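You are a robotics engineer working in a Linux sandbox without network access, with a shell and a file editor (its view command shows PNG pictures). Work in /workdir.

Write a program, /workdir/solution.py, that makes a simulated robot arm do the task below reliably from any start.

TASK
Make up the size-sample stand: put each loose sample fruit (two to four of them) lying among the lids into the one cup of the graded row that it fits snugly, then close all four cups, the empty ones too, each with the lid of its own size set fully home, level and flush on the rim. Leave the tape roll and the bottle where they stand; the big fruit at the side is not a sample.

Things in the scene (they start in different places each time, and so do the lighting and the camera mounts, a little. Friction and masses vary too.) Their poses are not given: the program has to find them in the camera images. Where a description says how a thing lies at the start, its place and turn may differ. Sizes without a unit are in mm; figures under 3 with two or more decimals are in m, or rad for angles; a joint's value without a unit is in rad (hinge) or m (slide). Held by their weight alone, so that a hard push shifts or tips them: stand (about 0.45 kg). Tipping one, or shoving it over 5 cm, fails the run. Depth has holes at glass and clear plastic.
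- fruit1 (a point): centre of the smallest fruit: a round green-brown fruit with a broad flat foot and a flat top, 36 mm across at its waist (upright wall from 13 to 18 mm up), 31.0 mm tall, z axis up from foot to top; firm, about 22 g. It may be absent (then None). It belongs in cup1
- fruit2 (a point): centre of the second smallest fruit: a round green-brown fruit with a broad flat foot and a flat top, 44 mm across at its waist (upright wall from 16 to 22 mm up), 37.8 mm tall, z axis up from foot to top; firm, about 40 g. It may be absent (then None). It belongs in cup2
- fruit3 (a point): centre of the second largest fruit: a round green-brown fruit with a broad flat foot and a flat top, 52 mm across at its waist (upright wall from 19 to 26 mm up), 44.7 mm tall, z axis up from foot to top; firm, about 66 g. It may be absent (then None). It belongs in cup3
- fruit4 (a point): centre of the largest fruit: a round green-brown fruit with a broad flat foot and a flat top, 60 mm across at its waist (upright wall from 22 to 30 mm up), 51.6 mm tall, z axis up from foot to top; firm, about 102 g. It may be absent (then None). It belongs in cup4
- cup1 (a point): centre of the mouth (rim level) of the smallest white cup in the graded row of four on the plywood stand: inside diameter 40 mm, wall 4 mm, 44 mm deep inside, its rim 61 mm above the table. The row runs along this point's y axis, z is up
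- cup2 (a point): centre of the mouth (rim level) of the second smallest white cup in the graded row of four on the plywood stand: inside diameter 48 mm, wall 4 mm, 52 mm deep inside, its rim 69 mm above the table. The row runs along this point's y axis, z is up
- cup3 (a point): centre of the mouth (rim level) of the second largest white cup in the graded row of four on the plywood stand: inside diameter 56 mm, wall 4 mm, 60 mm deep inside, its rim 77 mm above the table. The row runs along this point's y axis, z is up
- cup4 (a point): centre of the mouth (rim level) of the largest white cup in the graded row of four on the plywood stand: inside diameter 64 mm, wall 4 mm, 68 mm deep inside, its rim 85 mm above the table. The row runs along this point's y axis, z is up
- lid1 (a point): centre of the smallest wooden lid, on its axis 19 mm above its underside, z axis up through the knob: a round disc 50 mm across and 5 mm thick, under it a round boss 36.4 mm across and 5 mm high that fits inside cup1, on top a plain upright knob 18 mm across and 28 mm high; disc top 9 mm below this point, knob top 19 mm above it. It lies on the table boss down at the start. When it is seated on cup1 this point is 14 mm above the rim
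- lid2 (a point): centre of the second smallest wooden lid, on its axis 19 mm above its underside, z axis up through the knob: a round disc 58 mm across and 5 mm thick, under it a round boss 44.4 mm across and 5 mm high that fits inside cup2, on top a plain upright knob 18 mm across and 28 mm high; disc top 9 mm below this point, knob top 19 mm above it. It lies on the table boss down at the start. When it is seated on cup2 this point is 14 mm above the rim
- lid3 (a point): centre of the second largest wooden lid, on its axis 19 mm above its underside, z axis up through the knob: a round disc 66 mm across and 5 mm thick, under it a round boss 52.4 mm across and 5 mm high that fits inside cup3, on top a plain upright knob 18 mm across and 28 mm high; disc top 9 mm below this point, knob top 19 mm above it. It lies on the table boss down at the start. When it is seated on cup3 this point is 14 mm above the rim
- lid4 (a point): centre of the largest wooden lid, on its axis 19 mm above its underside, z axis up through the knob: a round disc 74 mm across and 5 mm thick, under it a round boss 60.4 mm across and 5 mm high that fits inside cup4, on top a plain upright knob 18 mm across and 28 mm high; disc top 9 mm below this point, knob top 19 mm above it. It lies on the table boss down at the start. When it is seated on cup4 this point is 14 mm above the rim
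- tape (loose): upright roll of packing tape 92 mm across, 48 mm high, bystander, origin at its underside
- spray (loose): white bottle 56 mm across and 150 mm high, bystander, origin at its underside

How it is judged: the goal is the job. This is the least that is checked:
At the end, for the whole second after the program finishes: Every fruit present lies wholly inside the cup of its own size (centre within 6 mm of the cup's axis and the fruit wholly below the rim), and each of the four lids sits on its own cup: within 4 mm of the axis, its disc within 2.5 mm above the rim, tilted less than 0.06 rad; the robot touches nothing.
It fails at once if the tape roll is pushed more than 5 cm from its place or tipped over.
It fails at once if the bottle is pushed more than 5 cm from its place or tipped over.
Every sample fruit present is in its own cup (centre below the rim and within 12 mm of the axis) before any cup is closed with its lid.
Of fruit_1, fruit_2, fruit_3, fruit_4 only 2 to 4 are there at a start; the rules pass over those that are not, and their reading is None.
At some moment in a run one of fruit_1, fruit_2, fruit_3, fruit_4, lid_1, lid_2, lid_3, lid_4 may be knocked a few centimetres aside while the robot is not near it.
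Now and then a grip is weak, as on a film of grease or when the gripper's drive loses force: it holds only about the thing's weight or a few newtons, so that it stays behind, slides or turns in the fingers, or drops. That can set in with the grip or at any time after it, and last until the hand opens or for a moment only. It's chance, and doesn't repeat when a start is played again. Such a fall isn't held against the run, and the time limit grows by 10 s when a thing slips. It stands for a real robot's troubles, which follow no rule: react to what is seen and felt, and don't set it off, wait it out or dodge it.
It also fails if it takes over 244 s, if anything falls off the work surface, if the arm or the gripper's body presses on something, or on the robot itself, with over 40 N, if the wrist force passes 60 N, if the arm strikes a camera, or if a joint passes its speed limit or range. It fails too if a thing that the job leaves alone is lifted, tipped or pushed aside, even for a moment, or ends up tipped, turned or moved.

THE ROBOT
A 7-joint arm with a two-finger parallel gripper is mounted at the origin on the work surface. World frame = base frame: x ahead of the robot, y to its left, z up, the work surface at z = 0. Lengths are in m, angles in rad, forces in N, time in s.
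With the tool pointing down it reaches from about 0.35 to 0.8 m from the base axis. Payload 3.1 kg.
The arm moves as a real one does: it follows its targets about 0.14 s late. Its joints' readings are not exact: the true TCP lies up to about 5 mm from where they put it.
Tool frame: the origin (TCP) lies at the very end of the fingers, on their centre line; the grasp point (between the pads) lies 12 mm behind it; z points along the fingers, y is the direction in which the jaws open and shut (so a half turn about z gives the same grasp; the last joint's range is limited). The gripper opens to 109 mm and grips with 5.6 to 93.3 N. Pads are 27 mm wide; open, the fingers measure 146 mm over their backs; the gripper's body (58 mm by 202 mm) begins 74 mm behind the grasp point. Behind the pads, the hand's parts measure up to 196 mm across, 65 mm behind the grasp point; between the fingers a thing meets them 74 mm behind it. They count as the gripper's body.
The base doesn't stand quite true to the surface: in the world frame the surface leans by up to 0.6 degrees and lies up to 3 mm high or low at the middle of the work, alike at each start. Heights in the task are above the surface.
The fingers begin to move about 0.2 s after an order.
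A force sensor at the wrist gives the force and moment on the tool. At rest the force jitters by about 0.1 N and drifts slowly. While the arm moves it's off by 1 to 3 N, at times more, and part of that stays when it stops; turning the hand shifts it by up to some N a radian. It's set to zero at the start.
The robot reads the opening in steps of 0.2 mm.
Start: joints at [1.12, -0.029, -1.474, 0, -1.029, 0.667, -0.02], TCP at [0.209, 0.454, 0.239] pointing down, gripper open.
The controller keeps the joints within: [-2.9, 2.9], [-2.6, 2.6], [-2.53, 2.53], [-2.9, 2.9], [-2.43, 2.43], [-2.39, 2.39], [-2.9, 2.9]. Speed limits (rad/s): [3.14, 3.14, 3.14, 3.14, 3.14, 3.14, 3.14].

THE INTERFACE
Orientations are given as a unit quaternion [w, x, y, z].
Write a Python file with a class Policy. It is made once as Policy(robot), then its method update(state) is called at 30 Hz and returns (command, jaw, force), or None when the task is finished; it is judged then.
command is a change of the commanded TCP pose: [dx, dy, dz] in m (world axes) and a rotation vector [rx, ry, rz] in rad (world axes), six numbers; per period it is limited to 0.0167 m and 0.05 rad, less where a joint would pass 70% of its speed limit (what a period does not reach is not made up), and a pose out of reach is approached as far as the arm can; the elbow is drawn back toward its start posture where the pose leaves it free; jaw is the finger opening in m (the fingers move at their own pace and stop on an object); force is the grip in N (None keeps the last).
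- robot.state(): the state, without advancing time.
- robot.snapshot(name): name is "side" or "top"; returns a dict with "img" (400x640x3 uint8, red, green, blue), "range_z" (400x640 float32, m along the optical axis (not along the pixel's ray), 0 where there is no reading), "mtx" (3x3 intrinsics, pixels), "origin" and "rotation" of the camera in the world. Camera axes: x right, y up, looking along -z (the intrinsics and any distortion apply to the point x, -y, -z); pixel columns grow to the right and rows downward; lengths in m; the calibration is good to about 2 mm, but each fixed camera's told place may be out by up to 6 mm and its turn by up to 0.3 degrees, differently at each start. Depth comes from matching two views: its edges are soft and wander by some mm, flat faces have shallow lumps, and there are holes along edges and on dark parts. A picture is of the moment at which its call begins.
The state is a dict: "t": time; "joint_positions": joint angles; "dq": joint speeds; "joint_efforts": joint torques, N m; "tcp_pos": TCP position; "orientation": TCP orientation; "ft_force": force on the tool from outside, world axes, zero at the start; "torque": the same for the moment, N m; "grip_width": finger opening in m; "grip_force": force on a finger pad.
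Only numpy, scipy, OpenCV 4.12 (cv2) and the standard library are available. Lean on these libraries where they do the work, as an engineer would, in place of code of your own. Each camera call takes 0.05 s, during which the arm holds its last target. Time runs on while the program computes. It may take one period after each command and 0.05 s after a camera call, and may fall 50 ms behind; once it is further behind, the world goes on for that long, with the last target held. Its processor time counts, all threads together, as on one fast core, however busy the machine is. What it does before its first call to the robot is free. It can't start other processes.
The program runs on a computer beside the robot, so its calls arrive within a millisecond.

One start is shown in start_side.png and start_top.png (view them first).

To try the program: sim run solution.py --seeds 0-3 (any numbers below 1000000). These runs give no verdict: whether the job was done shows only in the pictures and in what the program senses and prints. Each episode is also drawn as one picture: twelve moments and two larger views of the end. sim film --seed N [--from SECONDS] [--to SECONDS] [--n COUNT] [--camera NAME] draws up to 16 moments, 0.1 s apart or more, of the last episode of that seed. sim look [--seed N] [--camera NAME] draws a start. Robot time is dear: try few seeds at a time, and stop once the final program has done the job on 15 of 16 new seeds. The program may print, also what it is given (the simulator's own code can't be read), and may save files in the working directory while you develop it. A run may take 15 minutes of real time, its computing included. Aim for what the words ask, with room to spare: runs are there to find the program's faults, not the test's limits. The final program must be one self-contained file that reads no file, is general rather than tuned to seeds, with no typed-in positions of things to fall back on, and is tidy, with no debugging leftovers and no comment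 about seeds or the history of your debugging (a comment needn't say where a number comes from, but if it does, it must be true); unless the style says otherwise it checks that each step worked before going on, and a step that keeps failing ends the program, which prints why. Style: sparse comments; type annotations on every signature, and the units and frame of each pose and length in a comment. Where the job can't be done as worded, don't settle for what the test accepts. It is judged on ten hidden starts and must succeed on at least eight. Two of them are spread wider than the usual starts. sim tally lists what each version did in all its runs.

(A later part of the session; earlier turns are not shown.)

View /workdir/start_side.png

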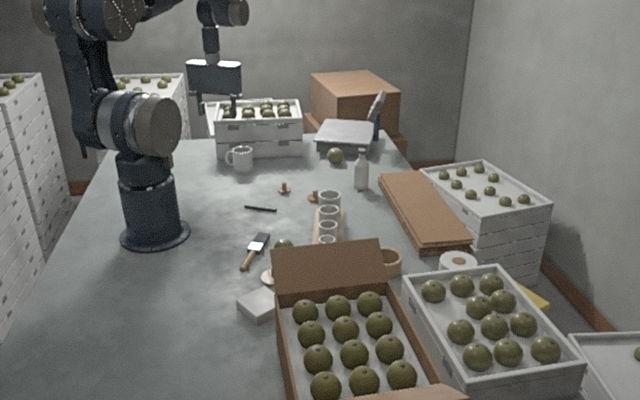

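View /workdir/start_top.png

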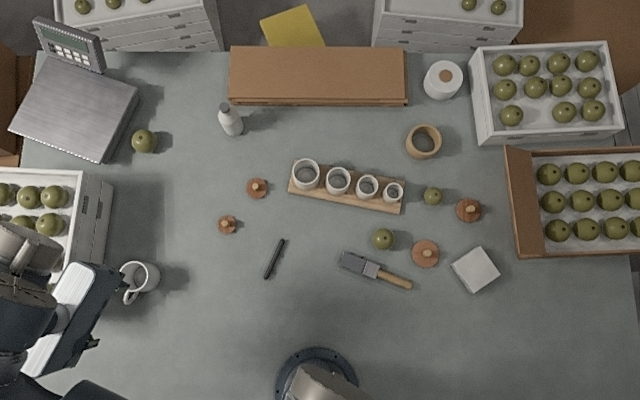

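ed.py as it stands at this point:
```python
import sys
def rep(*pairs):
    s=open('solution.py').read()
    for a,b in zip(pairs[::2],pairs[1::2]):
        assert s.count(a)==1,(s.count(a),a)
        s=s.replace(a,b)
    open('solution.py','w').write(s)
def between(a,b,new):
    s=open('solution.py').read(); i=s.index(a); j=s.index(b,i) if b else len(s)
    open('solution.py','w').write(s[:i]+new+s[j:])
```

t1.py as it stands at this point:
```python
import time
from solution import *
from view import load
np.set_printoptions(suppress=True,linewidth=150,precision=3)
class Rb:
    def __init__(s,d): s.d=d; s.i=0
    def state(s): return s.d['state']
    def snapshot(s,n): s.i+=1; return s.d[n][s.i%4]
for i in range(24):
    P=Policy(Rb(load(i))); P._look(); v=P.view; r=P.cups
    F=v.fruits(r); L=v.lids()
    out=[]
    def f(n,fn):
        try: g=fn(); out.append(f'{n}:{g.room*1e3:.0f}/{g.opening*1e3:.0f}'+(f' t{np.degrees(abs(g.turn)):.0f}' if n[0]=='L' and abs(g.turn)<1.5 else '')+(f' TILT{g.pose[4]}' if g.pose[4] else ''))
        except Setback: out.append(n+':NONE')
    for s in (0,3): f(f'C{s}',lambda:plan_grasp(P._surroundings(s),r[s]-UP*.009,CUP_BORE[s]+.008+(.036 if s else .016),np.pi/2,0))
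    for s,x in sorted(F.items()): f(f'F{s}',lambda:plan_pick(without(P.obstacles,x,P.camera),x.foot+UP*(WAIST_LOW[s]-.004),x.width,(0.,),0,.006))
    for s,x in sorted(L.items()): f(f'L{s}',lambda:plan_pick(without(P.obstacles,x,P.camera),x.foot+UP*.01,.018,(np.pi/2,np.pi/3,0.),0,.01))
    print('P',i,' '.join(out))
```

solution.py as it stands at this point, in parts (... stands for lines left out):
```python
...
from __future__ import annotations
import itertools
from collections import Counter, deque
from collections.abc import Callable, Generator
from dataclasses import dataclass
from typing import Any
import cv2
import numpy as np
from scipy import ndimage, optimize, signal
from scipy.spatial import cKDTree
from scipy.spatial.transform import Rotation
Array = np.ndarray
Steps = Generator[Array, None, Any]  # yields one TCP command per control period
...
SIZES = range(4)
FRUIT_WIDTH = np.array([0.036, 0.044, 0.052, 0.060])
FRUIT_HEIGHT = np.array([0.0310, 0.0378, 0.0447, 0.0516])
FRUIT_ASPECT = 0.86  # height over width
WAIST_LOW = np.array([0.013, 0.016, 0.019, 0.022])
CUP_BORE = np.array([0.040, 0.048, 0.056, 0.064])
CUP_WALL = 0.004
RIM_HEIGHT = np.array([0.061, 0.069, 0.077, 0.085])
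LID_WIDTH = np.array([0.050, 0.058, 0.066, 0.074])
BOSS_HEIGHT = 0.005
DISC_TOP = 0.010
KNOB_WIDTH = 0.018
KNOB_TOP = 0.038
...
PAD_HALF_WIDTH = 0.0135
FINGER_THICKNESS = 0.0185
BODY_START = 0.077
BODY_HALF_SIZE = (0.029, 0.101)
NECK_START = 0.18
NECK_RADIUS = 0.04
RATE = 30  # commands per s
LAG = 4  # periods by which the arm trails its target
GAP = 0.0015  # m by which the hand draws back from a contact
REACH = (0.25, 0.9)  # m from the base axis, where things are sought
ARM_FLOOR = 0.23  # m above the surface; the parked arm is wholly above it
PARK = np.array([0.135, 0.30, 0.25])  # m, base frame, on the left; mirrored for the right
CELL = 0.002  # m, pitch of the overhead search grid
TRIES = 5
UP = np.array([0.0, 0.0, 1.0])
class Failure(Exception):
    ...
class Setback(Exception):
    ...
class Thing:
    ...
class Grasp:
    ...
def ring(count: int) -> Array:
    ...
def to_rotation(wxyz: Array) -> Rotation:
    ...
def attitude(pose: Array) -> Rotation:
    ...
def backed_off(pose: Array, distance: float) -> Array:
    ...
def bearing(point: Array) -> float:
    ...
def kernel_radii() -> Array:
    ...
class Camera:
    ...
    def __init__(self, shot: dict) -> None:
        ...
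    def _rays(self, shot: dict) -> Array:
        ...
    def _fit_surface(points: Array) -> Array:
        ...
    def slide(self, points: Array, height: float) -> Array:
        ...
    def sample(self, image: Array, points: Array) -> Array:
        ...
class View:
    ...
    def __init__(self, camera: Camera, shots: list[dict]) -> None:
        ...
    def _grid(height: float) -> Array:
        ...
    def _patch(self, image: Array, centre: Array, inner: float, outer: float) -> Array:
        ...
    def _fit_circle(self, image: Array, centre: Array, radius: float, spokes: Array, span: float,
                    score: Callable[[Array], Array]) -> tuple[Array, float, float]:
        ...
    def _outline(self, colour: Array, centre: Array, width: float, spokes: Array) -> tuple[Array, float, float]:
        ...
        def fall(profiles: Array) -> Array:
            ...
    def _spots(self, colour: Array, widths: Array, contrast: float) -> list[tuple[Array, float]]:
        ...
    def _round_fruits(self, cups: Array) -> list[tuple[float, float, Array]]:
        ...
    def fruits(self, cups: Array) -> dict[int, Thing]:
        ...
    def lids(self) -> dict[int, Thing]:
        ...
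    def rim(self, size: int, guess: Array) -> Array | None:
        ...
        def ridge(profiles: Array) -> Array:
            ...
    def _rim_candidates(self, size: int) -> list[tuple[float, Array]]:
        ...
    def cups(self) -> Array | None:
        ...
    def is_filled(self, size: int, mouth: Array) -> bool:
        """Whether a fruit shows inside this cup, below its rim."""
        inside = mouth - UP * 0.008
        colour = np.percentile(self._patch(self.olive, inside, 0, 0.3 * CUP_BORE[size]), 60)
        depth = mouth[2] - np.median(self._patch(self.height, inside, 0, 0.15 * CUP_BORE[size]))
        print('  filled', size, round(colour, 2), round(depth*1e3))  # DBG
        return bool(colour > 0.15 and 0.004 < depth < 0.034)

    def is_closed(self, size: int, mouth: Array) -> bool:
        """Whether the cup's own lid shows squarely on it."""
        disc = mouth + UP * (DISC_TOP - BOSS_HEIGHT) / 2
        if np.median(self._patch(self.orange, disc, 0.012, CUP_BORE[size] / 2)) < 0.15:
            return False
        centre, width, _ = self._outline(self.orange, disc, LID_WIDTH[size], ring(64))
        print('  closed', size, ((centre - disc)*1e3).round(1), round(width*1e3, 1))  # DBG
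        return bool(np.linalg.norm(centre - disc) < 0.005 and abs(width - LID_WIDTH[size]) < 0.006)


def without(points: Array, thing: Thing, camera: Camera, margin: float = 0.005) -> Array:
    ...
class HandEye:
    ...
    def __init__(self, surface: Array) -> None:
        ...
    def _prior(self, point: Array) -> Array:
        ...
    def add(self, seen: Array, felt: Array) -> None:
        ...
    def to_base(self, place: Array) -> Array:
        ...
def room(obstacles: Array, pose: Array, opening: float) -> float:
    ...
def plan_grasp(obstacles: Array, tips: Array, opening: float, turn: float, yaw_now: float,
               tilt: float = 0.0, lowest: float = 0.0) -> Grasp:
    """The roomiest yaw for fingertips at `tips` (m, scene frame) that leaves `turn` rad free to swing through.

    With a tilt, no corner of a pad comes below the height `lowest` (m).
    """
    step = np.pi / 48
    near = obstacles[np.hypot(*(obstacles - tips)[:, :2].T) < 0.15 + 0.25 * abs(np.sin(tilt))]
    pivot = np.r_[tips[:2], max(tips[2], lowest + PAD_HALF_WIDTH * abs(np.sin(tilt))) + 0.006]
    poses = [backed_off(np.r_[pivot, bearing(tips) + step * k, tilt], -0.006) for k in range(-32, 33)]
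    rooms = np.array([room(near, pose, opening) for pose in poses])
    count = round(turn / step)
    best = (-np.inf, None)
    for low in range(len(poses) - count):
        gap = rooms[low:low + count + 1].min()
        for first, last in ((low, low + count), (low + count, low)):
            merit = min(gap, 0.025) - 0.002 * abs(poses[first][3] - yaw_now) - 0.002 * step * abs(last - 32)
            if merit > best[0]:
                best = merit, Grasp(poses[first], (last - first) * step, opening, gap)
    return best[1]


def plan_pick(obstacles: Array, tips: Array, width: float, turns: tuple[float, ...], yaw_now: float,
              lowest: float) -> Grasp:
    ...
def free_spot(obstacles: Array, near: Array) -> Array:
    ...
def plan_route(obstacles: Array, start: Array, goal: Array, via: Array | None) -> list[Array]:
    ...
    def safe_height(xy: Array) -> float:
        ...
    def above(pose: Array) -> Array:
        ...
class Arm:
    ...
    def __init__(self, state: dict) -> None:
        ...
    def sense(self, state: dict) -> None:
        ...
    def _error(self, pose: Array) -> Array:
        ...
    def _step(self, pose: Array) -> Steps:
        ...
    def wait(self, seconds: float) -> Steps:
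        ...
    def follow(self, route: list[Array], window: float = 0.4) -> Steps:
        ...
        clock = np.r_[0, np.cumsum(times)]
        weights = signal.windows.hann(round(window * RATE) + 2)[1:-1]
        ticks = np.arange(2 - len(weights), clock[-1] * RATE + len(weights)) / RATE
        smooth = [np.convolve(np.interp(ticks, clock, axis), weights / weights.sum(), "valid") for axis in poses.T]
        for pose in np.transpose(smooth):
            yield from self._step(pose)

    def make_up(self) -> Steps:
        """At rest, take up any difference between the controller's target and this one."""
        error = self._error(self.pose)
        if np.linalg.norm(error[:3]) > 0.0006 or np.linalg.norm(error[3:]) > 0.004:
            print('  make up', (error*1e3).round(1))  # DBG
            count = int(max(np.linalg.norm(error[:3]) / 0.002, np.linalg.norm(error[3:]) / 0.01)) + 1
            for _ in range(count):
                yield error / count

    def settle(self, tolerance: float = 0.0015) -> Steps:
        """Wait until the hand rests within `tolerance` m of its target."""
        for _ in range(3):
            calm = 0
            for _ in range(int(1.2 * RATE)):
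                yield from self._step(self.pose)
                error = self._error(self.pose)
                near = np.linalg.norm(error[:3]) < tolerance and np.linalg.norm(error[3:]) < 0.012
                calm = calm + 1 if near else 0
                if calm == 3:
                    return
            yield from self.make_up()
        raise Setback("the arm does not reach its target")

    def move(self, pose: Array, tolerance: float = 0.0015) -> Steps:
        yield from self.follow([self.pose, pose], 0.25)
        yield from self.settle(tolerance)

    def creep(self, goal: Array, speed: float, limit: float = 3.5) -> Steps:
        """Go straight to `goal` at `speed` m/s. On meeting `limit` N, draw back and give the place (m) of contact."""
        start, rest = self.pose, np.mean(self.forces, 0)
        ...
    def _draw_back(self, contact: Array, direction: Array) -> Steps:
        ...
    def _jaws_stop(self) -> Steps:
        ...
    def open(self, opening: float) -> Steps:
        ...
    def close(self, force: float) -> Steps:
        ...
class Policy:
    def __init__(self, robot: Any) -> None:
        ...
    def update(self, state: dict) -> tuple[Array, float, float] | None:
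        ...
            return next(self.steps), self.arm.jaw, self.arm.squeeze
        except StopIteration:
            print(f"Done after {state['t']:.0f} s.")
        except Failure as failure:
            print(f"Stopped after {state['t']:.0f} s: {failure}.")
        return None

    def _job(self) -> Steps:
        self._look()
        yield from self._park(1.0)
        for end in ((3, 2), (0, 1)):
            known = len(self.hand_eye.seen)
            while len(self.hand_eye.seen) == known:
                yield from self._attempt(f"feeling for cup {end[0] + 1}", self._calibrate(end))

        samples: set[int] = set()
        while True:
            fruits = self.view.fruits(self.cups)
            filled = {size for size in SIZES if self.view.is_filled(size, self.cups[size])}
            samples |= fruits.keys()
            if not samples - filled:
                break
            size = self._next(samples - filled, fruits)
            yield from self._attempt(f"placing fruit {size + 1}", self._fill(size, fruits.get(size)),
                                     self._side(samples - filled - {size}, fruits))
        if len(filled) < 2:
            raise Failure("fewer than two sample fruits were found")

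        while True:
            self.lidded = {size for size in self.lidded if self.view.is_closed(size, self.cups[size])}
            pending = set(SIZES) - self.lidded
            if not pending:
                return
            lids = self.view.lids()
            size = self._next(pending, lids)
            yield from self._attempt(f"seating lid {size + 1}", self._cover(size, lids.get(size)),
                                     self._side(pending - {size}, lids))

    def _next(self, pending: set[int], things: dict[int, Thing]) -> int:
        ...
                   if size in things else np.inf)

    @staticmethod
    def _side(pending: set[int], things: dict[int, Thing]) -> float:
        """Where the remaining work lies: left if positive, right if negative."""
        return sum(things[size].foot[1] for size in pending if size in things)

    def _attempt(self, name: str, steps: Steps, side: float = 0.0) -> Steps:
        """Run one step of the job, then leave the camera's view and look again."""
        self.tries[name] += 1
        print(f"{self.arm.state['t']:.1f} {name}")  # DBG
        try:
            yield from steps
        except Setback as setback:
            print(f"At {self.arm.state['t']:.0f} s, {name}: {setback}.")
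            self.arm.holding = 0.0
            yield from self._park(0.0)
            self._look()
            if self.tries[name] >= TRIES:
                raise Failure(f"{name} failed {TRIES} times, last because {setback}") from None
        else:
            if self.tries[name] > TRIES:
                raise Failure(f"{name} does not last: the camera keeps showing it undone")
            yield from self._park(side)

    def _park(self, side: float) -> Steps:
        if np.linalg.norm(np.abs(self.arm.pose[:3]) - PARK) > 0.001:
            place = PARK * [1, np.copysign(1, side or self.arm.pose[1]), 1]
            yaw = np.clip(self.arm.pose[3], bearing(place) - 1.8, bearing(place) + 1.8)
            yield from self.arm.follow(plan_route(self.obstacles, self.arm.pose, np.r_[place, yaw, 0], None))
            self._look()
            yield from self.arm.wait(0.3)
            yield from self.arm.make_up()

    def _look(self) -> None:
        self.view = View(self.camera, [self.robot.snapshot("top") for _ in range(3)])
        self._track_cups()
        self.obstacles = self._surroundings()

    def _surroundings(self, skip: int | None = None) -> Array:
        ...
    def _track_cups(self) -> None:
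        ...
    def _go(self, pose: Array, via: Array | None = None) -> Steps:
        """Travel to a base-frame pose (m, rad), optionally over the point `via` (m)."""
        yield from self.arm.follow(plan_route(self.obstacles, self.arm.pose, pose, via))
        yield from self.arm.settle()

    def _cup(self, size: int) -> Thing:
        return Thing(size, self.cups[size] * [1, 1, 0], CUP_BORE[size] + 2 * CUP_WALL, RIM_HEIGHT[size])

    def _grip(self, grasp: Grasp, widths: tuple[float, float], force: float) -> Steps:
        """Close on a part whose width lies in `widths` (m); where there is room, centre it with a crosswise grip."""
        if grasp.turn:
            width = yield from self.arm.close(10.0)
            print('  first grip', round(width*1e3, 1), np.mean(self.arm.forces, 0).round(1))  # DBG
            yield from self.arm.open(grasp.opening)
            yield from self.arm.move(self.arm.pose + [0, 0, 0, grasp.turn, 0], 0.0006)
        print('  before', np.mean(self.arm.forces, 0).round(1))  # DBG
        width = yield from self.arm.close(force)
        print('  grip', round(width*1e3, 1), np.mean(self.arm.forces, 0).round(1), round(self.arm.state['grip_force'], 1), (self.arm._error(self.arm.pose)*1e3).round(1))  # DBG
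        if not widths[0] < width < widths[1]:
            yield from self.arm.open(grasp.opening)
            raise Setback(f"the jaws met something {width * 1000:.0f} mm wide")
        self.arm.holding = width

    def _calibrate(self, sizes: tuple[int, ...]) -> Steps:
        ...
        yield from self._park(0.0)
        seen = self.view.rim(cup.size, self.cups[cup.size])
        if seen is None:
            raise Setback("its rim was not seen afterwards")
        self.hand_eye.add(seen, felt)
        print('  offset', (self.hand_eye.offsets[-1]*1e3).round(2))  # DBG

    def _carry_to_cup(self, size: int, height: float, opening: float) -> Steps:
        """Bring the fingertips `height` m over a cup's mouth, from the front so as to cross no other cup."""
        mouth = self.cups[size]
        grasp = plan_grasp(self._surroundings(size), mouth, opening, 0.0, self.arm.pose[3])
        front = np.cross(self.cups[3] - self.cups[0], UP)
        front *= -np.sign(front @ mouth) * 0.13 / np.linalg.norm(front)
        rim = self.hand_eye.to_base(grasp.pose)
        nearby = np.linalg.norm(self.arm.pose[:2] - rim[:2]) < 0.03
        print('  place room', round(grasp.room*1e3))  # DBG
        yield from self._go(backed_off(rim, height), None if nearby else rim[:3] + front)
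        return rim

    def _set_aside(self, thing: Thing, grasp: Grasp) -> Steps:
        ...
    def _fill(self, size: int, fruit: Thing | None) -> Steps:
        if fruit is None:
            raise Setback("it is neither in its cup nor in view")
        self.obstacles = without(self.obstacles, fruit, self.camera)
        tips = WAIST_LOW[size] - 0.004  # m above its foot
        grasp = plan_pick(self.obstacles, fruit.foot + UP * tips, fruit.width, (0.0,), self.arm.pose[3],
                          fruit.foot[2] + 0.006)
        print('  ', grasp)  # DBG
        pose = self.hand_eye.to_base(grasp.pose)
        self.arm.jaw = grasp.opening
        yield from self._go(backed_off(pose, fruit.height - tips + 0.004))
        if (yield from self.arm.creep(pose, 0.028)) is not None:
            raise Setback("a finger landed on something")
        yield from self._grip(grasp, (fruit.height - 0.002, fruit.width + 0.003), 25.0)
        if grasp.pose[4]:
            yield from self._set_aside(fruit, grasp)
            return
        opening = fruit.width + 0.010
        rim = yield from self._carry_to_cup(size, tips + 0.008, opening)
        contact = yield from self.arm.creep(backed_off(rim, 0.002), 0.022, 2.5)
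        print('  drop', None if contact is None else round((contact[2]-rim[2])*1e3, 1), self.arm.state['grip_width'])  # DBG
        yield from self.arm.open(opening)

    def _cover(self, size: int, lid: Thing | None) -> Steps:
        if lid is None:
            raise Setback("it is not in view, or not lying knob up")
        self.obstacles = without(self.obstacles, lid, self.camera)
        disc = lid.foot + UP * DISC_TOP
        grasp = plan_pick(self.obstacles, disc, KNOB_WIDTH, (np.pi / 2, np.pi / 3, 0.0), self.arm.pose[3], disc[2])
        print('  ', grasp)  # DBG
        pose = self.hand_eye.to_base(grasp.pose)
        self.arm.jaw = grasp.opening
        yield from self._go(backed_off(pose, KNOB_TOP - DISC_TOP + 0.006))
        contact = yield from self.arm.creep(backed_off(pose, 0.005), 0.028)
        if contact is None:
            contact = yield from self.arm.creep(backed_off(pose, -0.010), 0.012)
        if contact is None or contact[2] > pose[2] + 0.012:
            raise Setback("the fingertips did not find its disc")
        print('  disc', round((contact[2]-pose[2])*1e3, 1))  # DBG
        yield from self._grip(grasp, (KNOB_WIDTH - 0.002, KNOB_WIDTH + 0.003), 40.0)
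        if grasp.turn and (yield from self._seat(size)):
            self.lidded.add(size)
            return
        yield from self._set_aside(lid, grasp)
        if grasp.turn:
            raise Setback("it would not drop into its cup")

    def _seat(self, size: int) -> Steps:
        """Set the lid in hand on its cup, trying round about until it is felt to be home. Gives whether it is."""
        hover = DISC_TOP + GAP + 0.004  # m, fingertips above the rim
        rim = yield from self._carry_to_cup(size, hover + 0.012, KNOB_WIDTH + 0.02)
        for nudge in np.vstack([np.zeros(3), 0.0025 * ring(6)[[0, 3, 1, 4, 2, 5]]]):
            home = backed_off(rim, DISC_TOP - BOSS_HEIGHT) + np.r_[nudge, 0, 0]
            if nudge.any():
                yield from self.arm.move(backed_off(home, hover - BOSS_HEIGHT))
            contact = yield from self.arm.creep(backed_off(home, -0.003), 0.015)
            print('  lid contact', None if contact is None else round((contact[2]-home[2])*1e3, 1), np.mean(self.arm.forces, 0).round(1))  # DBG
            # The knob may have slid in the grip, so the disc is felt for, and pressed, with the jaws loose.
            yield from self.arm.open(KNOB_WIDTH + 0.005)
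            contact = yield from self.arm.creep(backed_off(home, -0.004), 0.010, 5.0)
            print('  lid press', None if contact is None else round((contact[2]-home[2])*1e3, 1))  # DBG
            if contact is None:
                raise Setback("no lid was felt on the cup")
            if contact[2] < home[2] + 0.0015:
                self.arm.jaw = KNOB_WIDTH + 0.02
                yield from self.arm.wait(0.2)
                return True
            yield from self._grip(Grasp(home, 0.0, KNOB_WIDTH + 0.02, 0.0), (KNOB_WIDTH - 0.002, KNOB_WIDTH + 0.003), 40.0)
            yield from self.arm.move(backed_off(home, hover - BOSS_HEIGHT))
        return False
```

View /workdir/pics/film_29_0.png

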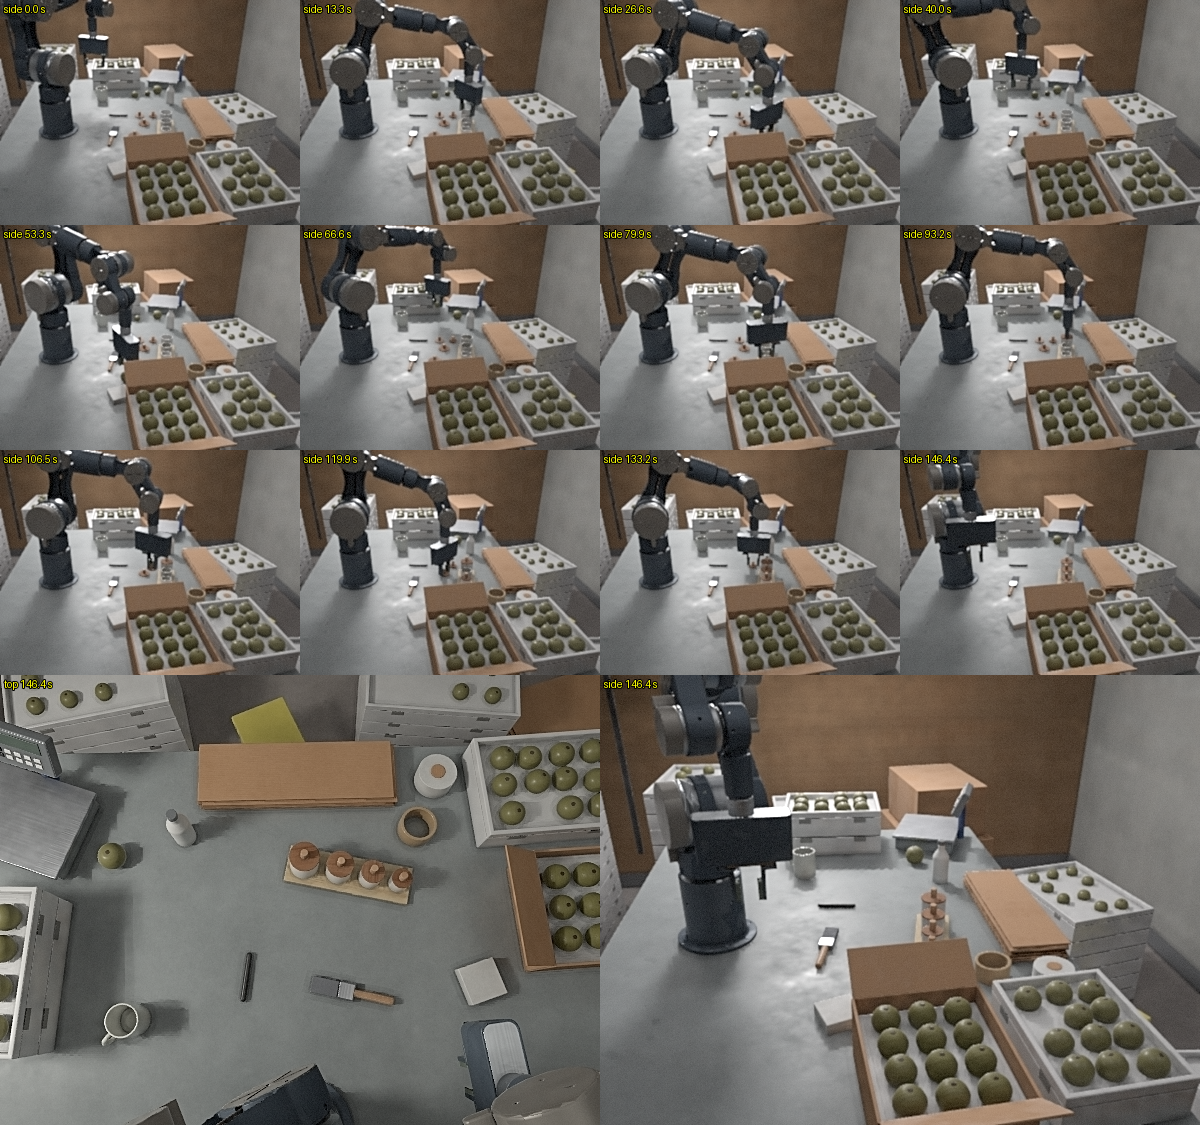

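```bash
cd /workdir; cat > e3.py <<'E'
from ed import *
between('    def make_up','    def move(self','''    def make_up(self) -> Steps:
        """At rest and clear of things, bring the controller's target to where this one is meant to be."""
        error = self._error(self.pose)
        print('  make up', (error*1e3).round(1))  # DBG
        count = int(max(np.linalg.norm(error[:3]) / 0.002, np.linalg.norm(error[3:]) / 0.01)) + 1
        for _ in range(count):
            yield error / count

    def settle(self, tolerance: float = 0.0015) -> Steps:
        """Wait until the hand rests within `tolerance` m of its target."""
        for _ in range(3):
            calm = 0
            for _ in range(int(1.5 * RATE)):
                yield from self._step(self.pose)
                error = self._error(self.pose)
                near = np.linalg.norm(error[:3]) < tolerance and np.linalg.norm(error[3:]) < 0.012
                calm = calm + 1 if near else 0
                if calm == 3:
                    return
            if self.state["ft_force"][2] > 6:
                raise Setback("the hand rests on something")
            yield from self.make_up()
        raise Setback("the arm does not reach its target")

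''')
between('    def _job(self','        samples: set','''    def _job(self) -> Steps:
        self._look()
        yield from self._park(1.0)
        yield from self.arm.wait(1.2)
        yield from self.arm.make_up()
        for end in ((3, 2), (0, 1)):
            yield from self._calibrate(end)

''')
between('    def _attempt(self','    def _look(self','''    def _attempt(self, name: str, steps: Steps, side: float = 0.0) -> Steps:
        """Run one step of the job, then park and look again. Gives the step's result, None after a setback."""
        self.tries[name] += 1
        if self.tries[name] > TRIES:
            raise Failure(f"{name} did not work in {TRIES} tries")
        print(f"{self.arm.state['t']:.1f} {name}")  # DBG
        try:
            result = yield from steps
        except Setback as setback:
            print(f"At {self.arm.state['t']:.0f} s, {name}: {setback}.")
            self.arm.holding, result, side = 0.0, None, 0.0
        yield from self._park(side)
        return result

    def _park(self, side: float) -> Steps:
        """Leave the camera's view, to the left if `side` is positive, to the nearer side if it is 0, and look."""
        place = PARK * [1, np.copysign(1, side or self.arm.pose[1]), 1]
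        if np.linalg.norm(self.arm.pose[:3] - place) > 0.001:
            yaw = np.clip(self.arm.pose[3], bearing(place) - 1.8, bearing(place) + 1.8)
            yield from self.arm.follow(plan_route(self.obstacles, self.arm.pose, np.r_[place, yaw, 0], None))
        self._look()
        yield from self.arm.wait(1 / RATE)

''')
between('    def _grip(self','    def _carry_to_cup','''    def _grip(self, opening: float, widths: tuple[float, float], force: float) -> Steps:
        """Close with `force` N on a part whose width lies in `widths` (m), or go back to `opening` (m)."""
        before = np.mean(self.arm.forces, 0)  # DBG
        width = yield from self.arm.close(force)
        print('  grip', round(width*1e3, 1), before[2].round(1), (np.mean(self.arm.forces, 0) - before).round(1), round(self.arm.state['grip_force'], 1), (self.arm._error(self.arm.pose)*1e3).round(1)[:3])  # DBG
        if not widths[0] < width < widths[1]:
            yield from self.arm.open(opening)
            raise Setback(f"the jaws met something {width * 1000:.0f} mm wide")
        self.arm.holding = width

    def _centre(self, grasp: Grasp, width: float, force: float) -> Steps:
        """Grip a round part `width` m wide; given room to turn, twice and crosswise, which centres it."""
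        if grasp.turn:
            yield from self._grip(grasp.opening, (width - 0.006, width + 0.004), 10.0)
            yield from self.arm.open(grasp.opening)
            yield from self.arm.move(self.arm.pose + [0, 0, 0, grasp.turn, 0], 0.0008)
        yield from self._grip(grasp.opening, (width - 0.002, width + 0.003), force)

    def _calibrate(self, sizes: tuple[int, ...]) -> Steps:
        """Tie the two frames together at one of these cups."""
        while True:
            felt = yield from self._attempt(f"feeling for cup {sizes[0] + 1}", self._feel_cup(sizes))
            if felt is not None:
                size, mouth = felt
                seen = self.view.rim(size, self.cups[size])
                if seen is not None:
                    self.hand_eye.add(seen, mouth)
                    print('  offset', (self.hand_eye.offsets[-1]*1e3).round(2))  # DBG
                    return

    def _feel_cup(self, sizes: tuple[int, ...]) -> Steps:
        """Touch the rim of the roomier cup and centre it in the jaws. Gives its size and mouth (m, base frame)."""
        depth = 0.009  # m, fingertips below the rim
        doubt = 0.006 if self.hand_eye.seen else 0.016  # m, how far off the cup may be
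        plans = [(cup, plan_grasp(self._surroundings(cup.size), self.cups[cup.size] - UP * depth,
                                  cup.width + 2 * doubt + 0.004, np.pi / 2, self.arm.pose[3]))
                 for cup in map(self._cup, sizes)]
        cup, grasp = max(plans, key=lambda plan: min(plan[1].room, 0.7 * doubt))
        print('  cup', cup.size, round(grasp.room*1e3))  # DBG
        if grasp.room < 0.002:
            raise Setback("no room for the hand")
        rim = backed_off(self.hand_eye.to_base(grasp.pose), depth)
        self.arm.jaw = CUP_BORE[cup.size] - 0.012
        yield from self._go(backed_off(rim, doubt))
        contact = yield from self.arm.creep(backed_off(rim, -doubt), 0.012)
        if contact is None:
            raise Setback("the rim was not felt")
        rim[2] = contact[2]
        yield from self.arm.open(grasp.opening)
        if (yield from self.arm.creep(backed_off(rim, -depth), 0.02)) is not None:
            raise Setback("a finger landed on the stand")
        yield from self._centre(grasp, cup.width, 10.0)
        mouth = np.r_[self.arm.state["tcp_pos"][:2], contact[2]]
        yield from self.arm.open(grasp.opening)
        return cup.size, mouth

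''')
rep("self._grip(grasp, (fruit.height - 0.002, fruit.width + 0.003), 25.0)","self._grip(grasp.opening, (fruit.height - 0.003, fruit.width + 0.003), GRIP)",
"self._grip(grasp, (KNOB_WIDTH - 0.002, KNOB_WIDTH + 0.003), 40.0)","self._centre(grasp, KNOB_WIDTH, GRIP)",
"self._grip(Grasp(home, 0.0, KNOB_WIDTH + 0.02, 0.0), (KNOB_WIDTH - 0.002, KNOB_WIDTH + 0.003), 40.0)","self._grip(opening, (KNOB_WIDTH - 0.002, KNOB_WIDTH + 0.003), GRIP)",
"hover + 0.012, KNOB_WIDTH + 0.02)","hover + 0.014, opening)",
"self.arm.jaw = KNOB_WIDTH + 0.02","self.arm.jaw = opening",
"        hover = DISC_TOP","        opening = KNOB_WIDTH + 0.02\n        hover = DISC_TOP",
"backed_off(home, -0.003), 0.015)","backed_off(home, -0.003), 0.018)",
"TRIES = 5","GRIP = 25.0  # N\nTRIES = 5",
"or contact[2] > pose[2] + 0.012:","or not -0.007 < contact[2] - pose[2] < 0.012:",
"0.004 < depth < 0.034","0.002 < depth < 0.034",
"colour > 0.15 and","colour > 0.11 and",
"< 0.005 and abs(width - LID_WIDTH[size]) < 0.006","< 0.008 and abs(width - LID_WIDTH[size]) < 0.010",
"""    poses = [backed_off(np.r_[pivot, bearing(tips) + step * k, tilt], -0.006) for k in range(-32, 33)]""",
"""    count = round(turn / step)
    limit = 26 + count // 2  # steps either way from the arm's plane; the last joint can follow that far
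    poses = [backed_off(np.r_[pivot, bearing(tips) + step * k, tilt], -0.006) for k in range(-limit, limit + 1)]""",
"""    count = round(turn / step)
    best =""","    best =",
"abs(last - 32)","abs(last - limit)",
"        print('  filled', size, round(colour, 2), round(depth*1e3))  # DBG\n","        if colour > 0.06: print('  filled', size, round(colour, 2), round(depth*1e3), end='')  # DBG\n",
"print('  ', grasp)  # DBG\n        pose = self.hand_eye.to_base(grasp.pose)\n        self.arm.jaw = grasp.opening\n        yield from self._go(backed_off(pose, fruit","print('  ', grasp.pose.round(3), round(grasp.room*1e3))  # DBG\n        pose = self.hand_eye.to_base(grasp.pose)\n        self.arm.jaw = grasp.opening\n        yield from self._go(backed_off(pose, fruit",
"print('  ', grasp)  # DBG","print('  ', grasp.pose.round(3), round(grasp.turn, 2), round(grasp.room*1e3))  # DBG",
"        print('  place room', round(grasp.room*1e3))  # DBG","        if grasp.room < 0.015: print('  place room', round(grasp.room*1e3))  # DBG",
"round(width*1e3, 1))  # DBG\n        return bool","round(width*1e3, 1), end='')  # DBG\n        return bool",
)
E
python3 e3.py; sed -i 's/s.looks.append((s.arm.state\[.t.\],shots,s.cups.copy()))/pickle.dump((shots,s.cups),open(f"\/workdir\/data\/l{s.key}_{int(s.arm.state['"'t'"']):03d}.pkl","wb")) if s.bad else 0; s.bad=False/; s/s.looks=\[\];/s.looks=[]; s.bad=False;/' rec.txt; cat >> rec.txt <<'E'
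    def _attempt(s,name,steps,side=0.0):
        def w():
            try: return (yield from steps)
            except Setback: s.bad=True; raise
        return (yield from super()._attempt(name,w(),side))
E
rm data/r*.pkl; OMP_NUM_THREADS=1 python3 t1.py | cut -c1-25 | paste - - - -;  (cat solution.py rec.txt; echo STOP=999) > dbg.py; sim run dbg.py --seeds 5; sim run dbg.py --seeds 8
```

```text
P 0 C0:8/64 C3:14/108 F0:	P 1 C0:8/64 C3:5/108 F0:8	P 2 C0:8/64 C3:15/108 F0:	P 3 C0:8/64 C3:15/108 F0:
P 4 C0:8/64 C3:15/108 F0:	P 5 C0:8/64 C3:14/108 F0:	P 6 C0:8/64 C3:15/108 F0:	P 7 C0:8/64 C3:15/108 F0:
P 8 C0:8/64 C3:-6/108 F1:	P 9 C0:9/64 C3:15/108 F0:	P 10 C0:7/64 C3:13/108 F0	P 11 C0:8/64 C3:14/108 F1
P 12 C0:8/64 C3:14/108 F1	P 13 C0:8/64 C3:15/108 F0	P 14 C0:8/64 C3:15/108 F0	P 15 C0:7/64 C3:13/108 F0
P 16 C0:7/64 C3:16/108 F0	P 17 C0:8/64 C3:15/108 F0	P 18 C0:7/64 C3:14/108 F0	P 19 C0:7/64 C3:15/108 F0
P 20 C0:8/64 C3:15/108 F0	P 21 C0:7/64 C3:15/108 F0	P 22 C0:8/64 C3:15/108 F0	P 23 C0:8/64 C3:15/108 F1
seed 5: ran (159.71 s, 2.31 s of it while the program computed)
  peaks (forces smoothed over 0.04 s; joint_speed as a share of its limit): {'wrist_N': 13.83, 'joint_speed': 0.7}
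  printed:
    KEY 247822
      make up [-3.6 -6.  -9.5  0.5 -0.2  0.1]
    3.1 feeling for cup 4
      cup 3 14
      grip 72.1 -0.4 [-0.8 -0.5  1.3] 10.0 [-0.1 -0.1 -0.3]
      grip 72.3 -0.1 [ 0.2 -0.5 -0.6] 10.0 [-0.1 -0.1 -0. ]
      cup moved 0 [0.2 0.9 0. ]
      cup moved 1 [0.1 1.  0. ]
      cup moved 2 [-0.2  1.   0. ]
      cup moved 3 [-0.6  0.9  0. ]
      offset [ 0.71 -0.8  -3.16]
    15.2 feeling for cup 1
      cup 0 8
      grip 47.8 -0.4 [-0.3 -0.3  0. ] 10.0 [ 0.  -0.2 -0.1]
      grip 47.6 -0.2 [ 0.1 -0.2 -0.3] 10.0 [-0.2 -0.2 -0.1]
      cup moved 0 [0.2 0.5 0. ]
      cup moved 1 [0.1 0.5 0. ]
      cup moved 3 [0.1 0.6 0. ]
      offset [ 0.67 -1.13 -2.98]
    26.1 placing fruit 4
       [ 0.448 -0.477  0.019 -1.468 -0.45 ] 14
      make up [  2.6  -0.7  -0.2  -3.5  -2.1 -17.8]
      grip 59.1 -0.3 [-0.2  0.1  0.8] 25.0 [-0.1  0.1 -0.1]
    39.8 placing fruit 2
       [ 0.457  0.303  0.012 -0.593  0.   ] 40
      grip 42.9 -0.6 [ 0.1 -0.1  1.1] 25.0 [-0.2 -0.1  0.1]
      drop None 0.042919
      filled 1 0.24 1649.7 placing fruit 4
       [ 0.408 -0.315  0.018 -0.723  0.   ] 30
      grip 59.1 -0.4 [-0.1 -0.5  0.9] 25.0 [-0.   0.1  0. ]
      drop None 0.059118
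      filled 1 0.24 16  filled 3 0.26 1760.4 placing fruit 1
       [ 0.509  0.4    0.009 -0.577  0.   ] 44
      grip 34.7 -0.2 [ 0.1 -0.1  0.9] 25.0 [-0.3 -0.1  0.1]
      drop None 0.034735999999999996
      filled 0 0.26 13  filled 1 0.24 16  filled 3 0.26 1570.3 placing fruit 3
       [ 0.513 -0.281  0.015 -1.156  0.   ] 38
      grip 50.9 -0.4 [-0.2  0.   1. ] 25.0 [0.  0.1 0.1]
      drop None 0.050935
      filled 0 0.26 14  filled 1 0.24 15  filled 2 0.27 13  filled 3 0.26 1780.5 seating lid 4
       [ 0.5    0.198  0.01  -1.194  0.   ] 1.57 32
      disc 0.9
      grip 17.7 1.4 [ 0.3  0.2 -1.9] 10.0 [-0.  -0.1 -0. ]
      grip 17.4 -0.5 [ 0.1 -0.  -0.4] 25.0 [ 0.1 -0.   0. ]
      lid contact 1.8 [ 1.  -0.5 -0.1]
      lid press 0.3
      closed 3 [0.3 0.5 0. ] 70.994.9 seating lid 1
       [ 0.619  0.319  0.01  -0.31   0.   ] 0.0 21
      disc -0.8
      grip 17.4 1.6 [ 0.4  0.3 -2.2] 25.0 [ 0.  -0.   0.1]
      closed 3 [0.4 0.3 0. ] 70.7106.8 seating lid 3
       [ 0.412 -0.24   0.01  -0.135  0.   ] -1.57 45
      disc 0.7
      grip 17.7 3.2 [ 0.4 -0.3 -4.1] 10.0 [ 0.2 -0.1  0.2]
      grip 17.4 -0.1 [-0.3 -0.  -0.2] 25.0 [-0.   0.1 -0.2]
      lid contact 9.5 [ 0.2 -2.2  2.7]
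      lid press 3.6
      grip 17.4 -0.9 [ 0.2 -0.1  0.8] 25.0 [0.  0.1 0. ]
      lid contact 10.0 [ 0.8 -3.5  0.9]
      lid press 5.3
      grip 17.7 2.5 [-1.4  0.5  0.4] 24.1 [0.6 0.1 0.3]
      lid contact 3.4 [ 3.4 -3.2 -0.9]
      lid press 0.3
      closed 2 [-0.5  0.4  0. ] 63.1  closed 3 [0.3 0.3 0. ] 71.0128.3 seating lid 1
       [ 0.528  0.296  0.01  -1.06   0.   ] 1.57 38
      disc -0.6
      grip 17.7 2.3 [ 0.3  0.3 -2.9] 10.0 [0.  0.  0.2]
      grip 17.4 -0.3 [ 0.1 -0.2  0.8] 25.0 [-0.  -0.  -0.3]
      lid contact 0.9 [-0.7 -0.4  0.4]
      lid press 0.2
      closed 0 [ 2.4 -1.   0. ] 47.3  closed 2 [-0.7  0.5  0. ] 62.8  closed 3 [0.2 0.3 0. ] 70.5143.5 seating lid 2
       [0.538 0.008 0.01  0.669 0.   ] -1.57 21
      disc 0.1
      grip 17.7 1.6 [ 0.3  0.2 -2.2] 10.0 [-0.  -0.1  0. ]
      grip 17.4 -0.4 [-0.  -0.2  0.2] 25.0 [ 0.2 -0.   0. ]
      lid contact 1.1 [ 2.  -2.9  0.2]
      lid press 0.3
      closed 0 [ 0.9 -0.4  0. ] 45.8  closed 1 [0.6 0.7 0. ] 54.8  closed 2 [-0.7  0.8  0. ] 64.0  closed 3 [0.3 0.3 0. ] 71.5Done after 158 s.
seed 5 drawn, picture: /workdir/pics/film_30_5.png
1 run
seed 8: ran (140.61 s, 1.99 s of it while the program computed)
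  peaks (forces smoothed over 0.04 s; joint_speed as a share of its limit): {'wrist_N': 12.85, 'joint_speed': 0.7}
  printed:
    KEY 269789
      make up [-3.6 -6.  -9.5  0.4 -0.2  0.1]
    3.1 feeling for cup 4
      cup 2 10
      grip 63.6 -0.5 [-0.6 -0.6  1.1] 10.0 [-0.  -0.1 -0.3]
      grip 64.1 -0.4 [-0.4  0.1  0.4] 10.0 [ 0.1 -0.3 -0. ]
      cup moved 0 [ 1.1 -0.9  0. ]
      cup moved 1 [ 0.9 -0.7  0. ]
      cup moved 2 [ 1.5 -0.7  0. ]
      cup moved 3 [ 1.8 -0.8  0. ]
      offset [-1.7   1.01 -3.52]
    15.2 feeling for cup 1
      cup 0 8
      grip 47.6 -0.3 [-0.2 -0.  -0.2] 10.0 [ 0.1 -0.2 -0.1]
      grip 47.8 -0.5 [-0.1 -0.5  0.1] 10.0 [-0.1 -0.3 -0.2]
      offset [-1.7   1.23 -3.41]
      filled 0 0.07 42  filled 1 0.07 52  filled 2 0.07 59  filled 3 0.07 6626.0 placing fruit 4
       [0.486 0.435 0.018 2.17  0.   ] 22
      grip 59.0 -0.6 [-0.2 -0.3  1.5] 25.0 [-0.1 -0.1 -0.2]
      drop None 0.058950999999999996
      cup moved 0 [ 0.7 -0.5  0. ]
      cup moved 1 [-0.4 -0.8  0. ]
      cup moved 2 [-2.2 -0.7  0. ]
      cup moved 3 [-3.3 -1.4  0. ]
      filled 0 0.07 43  filled 1 0.07 52  filled 2 0.07 57  filled 3 0.26 1437.2 placing fruit 3
       [ 0.458 -0.467  0.016 -1.317 -0.45 ] 14
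      make up [  5.2  -1.1  -0.3  -6.9  -4.9 -29.8]
      grip 50.9 -2.2 [-0.1  0.2  0.3] 25.0 [-0.3  0.2 -0.1]
      filled 0 0.07 44  filled 1 0.07 52  filled 2 0.07 59  filled 3 0.26 1549.5 placing fruit 3
       [ 0.476 -0.324  0.015 -1.253  0.   ] 64
      grip 50.9 -0.5 [ 0.1 -0.2  1. ] 25.0 [-0.2  0.1  0. ]
      drop None 0.050935
      cup moved 3 [-0.4  0.4  0. ]
      filled 0 0.07 43  filled 1 0.07 51  filled 2 0.26 12  filled 3 0.26 1560.2 placing fruit 2
       [ 0.536 -0.016  0.012 -0.684  0.   ] 36
      grip 42.9 -0.6 [-0.1 -0.1  0.9] 25.0 [-0.2  0.2  0. ]
      drop None 0.042919
      filled 0 0.07 43  filled 1 0.28 12  filled 2 0.26 10  filled 3 0.27 1469.8 seating lid 2
       [0.461 0.303 0.01  0.844 0.   ] 1.57 10
      disc -0.0
      grip 17.7 3.0 [ 0.3  0.3 -3.7] 10.0 [ 0.  -0.1  0.2]
      grip 17.4 -0.4 [ 0.1 -0.   0.1] 25.0 [ 0.  -0.1 -0.3]
      lid contact 1.4 [ 0.8 -0.7  0.1]
      lid press 0.3
      closed 1 [1.4 0.7 0. ] 55.584.8 seating lid 3
       [0.47  0.229 0.01  1.567 0.   ] -1.57 33
      disc 0.5
      grip 17.7 1.1 [ 0.1  0.1 -2.1] 10.0 [-0.1 -0.1 -0. ]
      grip 17.4 -0.7 [-0.2  0.1  0.2] 25.0 [0.2 0.1 0. ]
      lid contact 1.6 [-0.   6.   0.3]
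      lid press 0.3
      closed 1 [1.  0.6 0. ] 56.4  closed 2 [ 1.5 -0.5  0. ] 63.099.7 seating lid 4
       [ 0.4   -0.151  0.01  -1.343  0.   ] 1.57 28
      disc 0.8
      grip 17.7 3.1 [ 0.6  0.1 -4. ] 10.0 [-0.   0.2  0.1]
      grip 17.4 -0.5 [0.1 0.  0.1] 25.0 [-0.   0.  -0.1]
      lid contact 1.9 [-1.6  2.2 -0.1]
      lid press 0.2
      closed 1 [1.4 0.5 0. ] 55.9  closed 2 [ 1.6 -1.   0. ] 63.2  closed 3 [ 0.4 -0.1  0. ] 70.7114.5 seating lid 1
       [0.535 0.082 0.01  1.265 0.   ] -1.57 27
      disc -0.5
      grip 17.7 2.6 [ 0.3  0.2 -3.1] 10.0 [-0.1 -0.   0.1]
      grip 17.4 -0.3 [0.1 0.2 0.4] 25.0 [-0.2 -0.1 -0.2]
    At 122 s, seating lid 1: it slipped out of the fingers.
      closed 1 [1.2 0.4 0. ] 55.8  closed 2 [ 1.9 -0.7  0. ] 63.2  closed 3 [-0.1 -0.5  0. ] 70.4124.5 seating lid 1
       [ 0.534  0.081  0.01  -0.307  0.   ] 1.57 26
      disc -0.5
      grip 17.7 2.4 [ 0.2  0.  -3. ] 10.0 [-0.1 -0.1  0.1]
      grip 17.4 -0.4 [-0.   0.1  0.2] 25.0 [ 0.1 -0.1 -0. ]
      lid contact 0.6 [ 0.8 -0.9 -0. ]
      lid press 0.2
      closed 0 [3.6 0.1 0. ] 49.1  closed 1 [1.1 1.2 0. ] 56.2  closed 2 [1.  0.3 0. ] 64.1  closed 3 [ 0.4 -0.5  0. ] 70.7Done after 139 s.
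seed 8 drawn, picture: /workdir/pics/film_31_8.png
1 run
```

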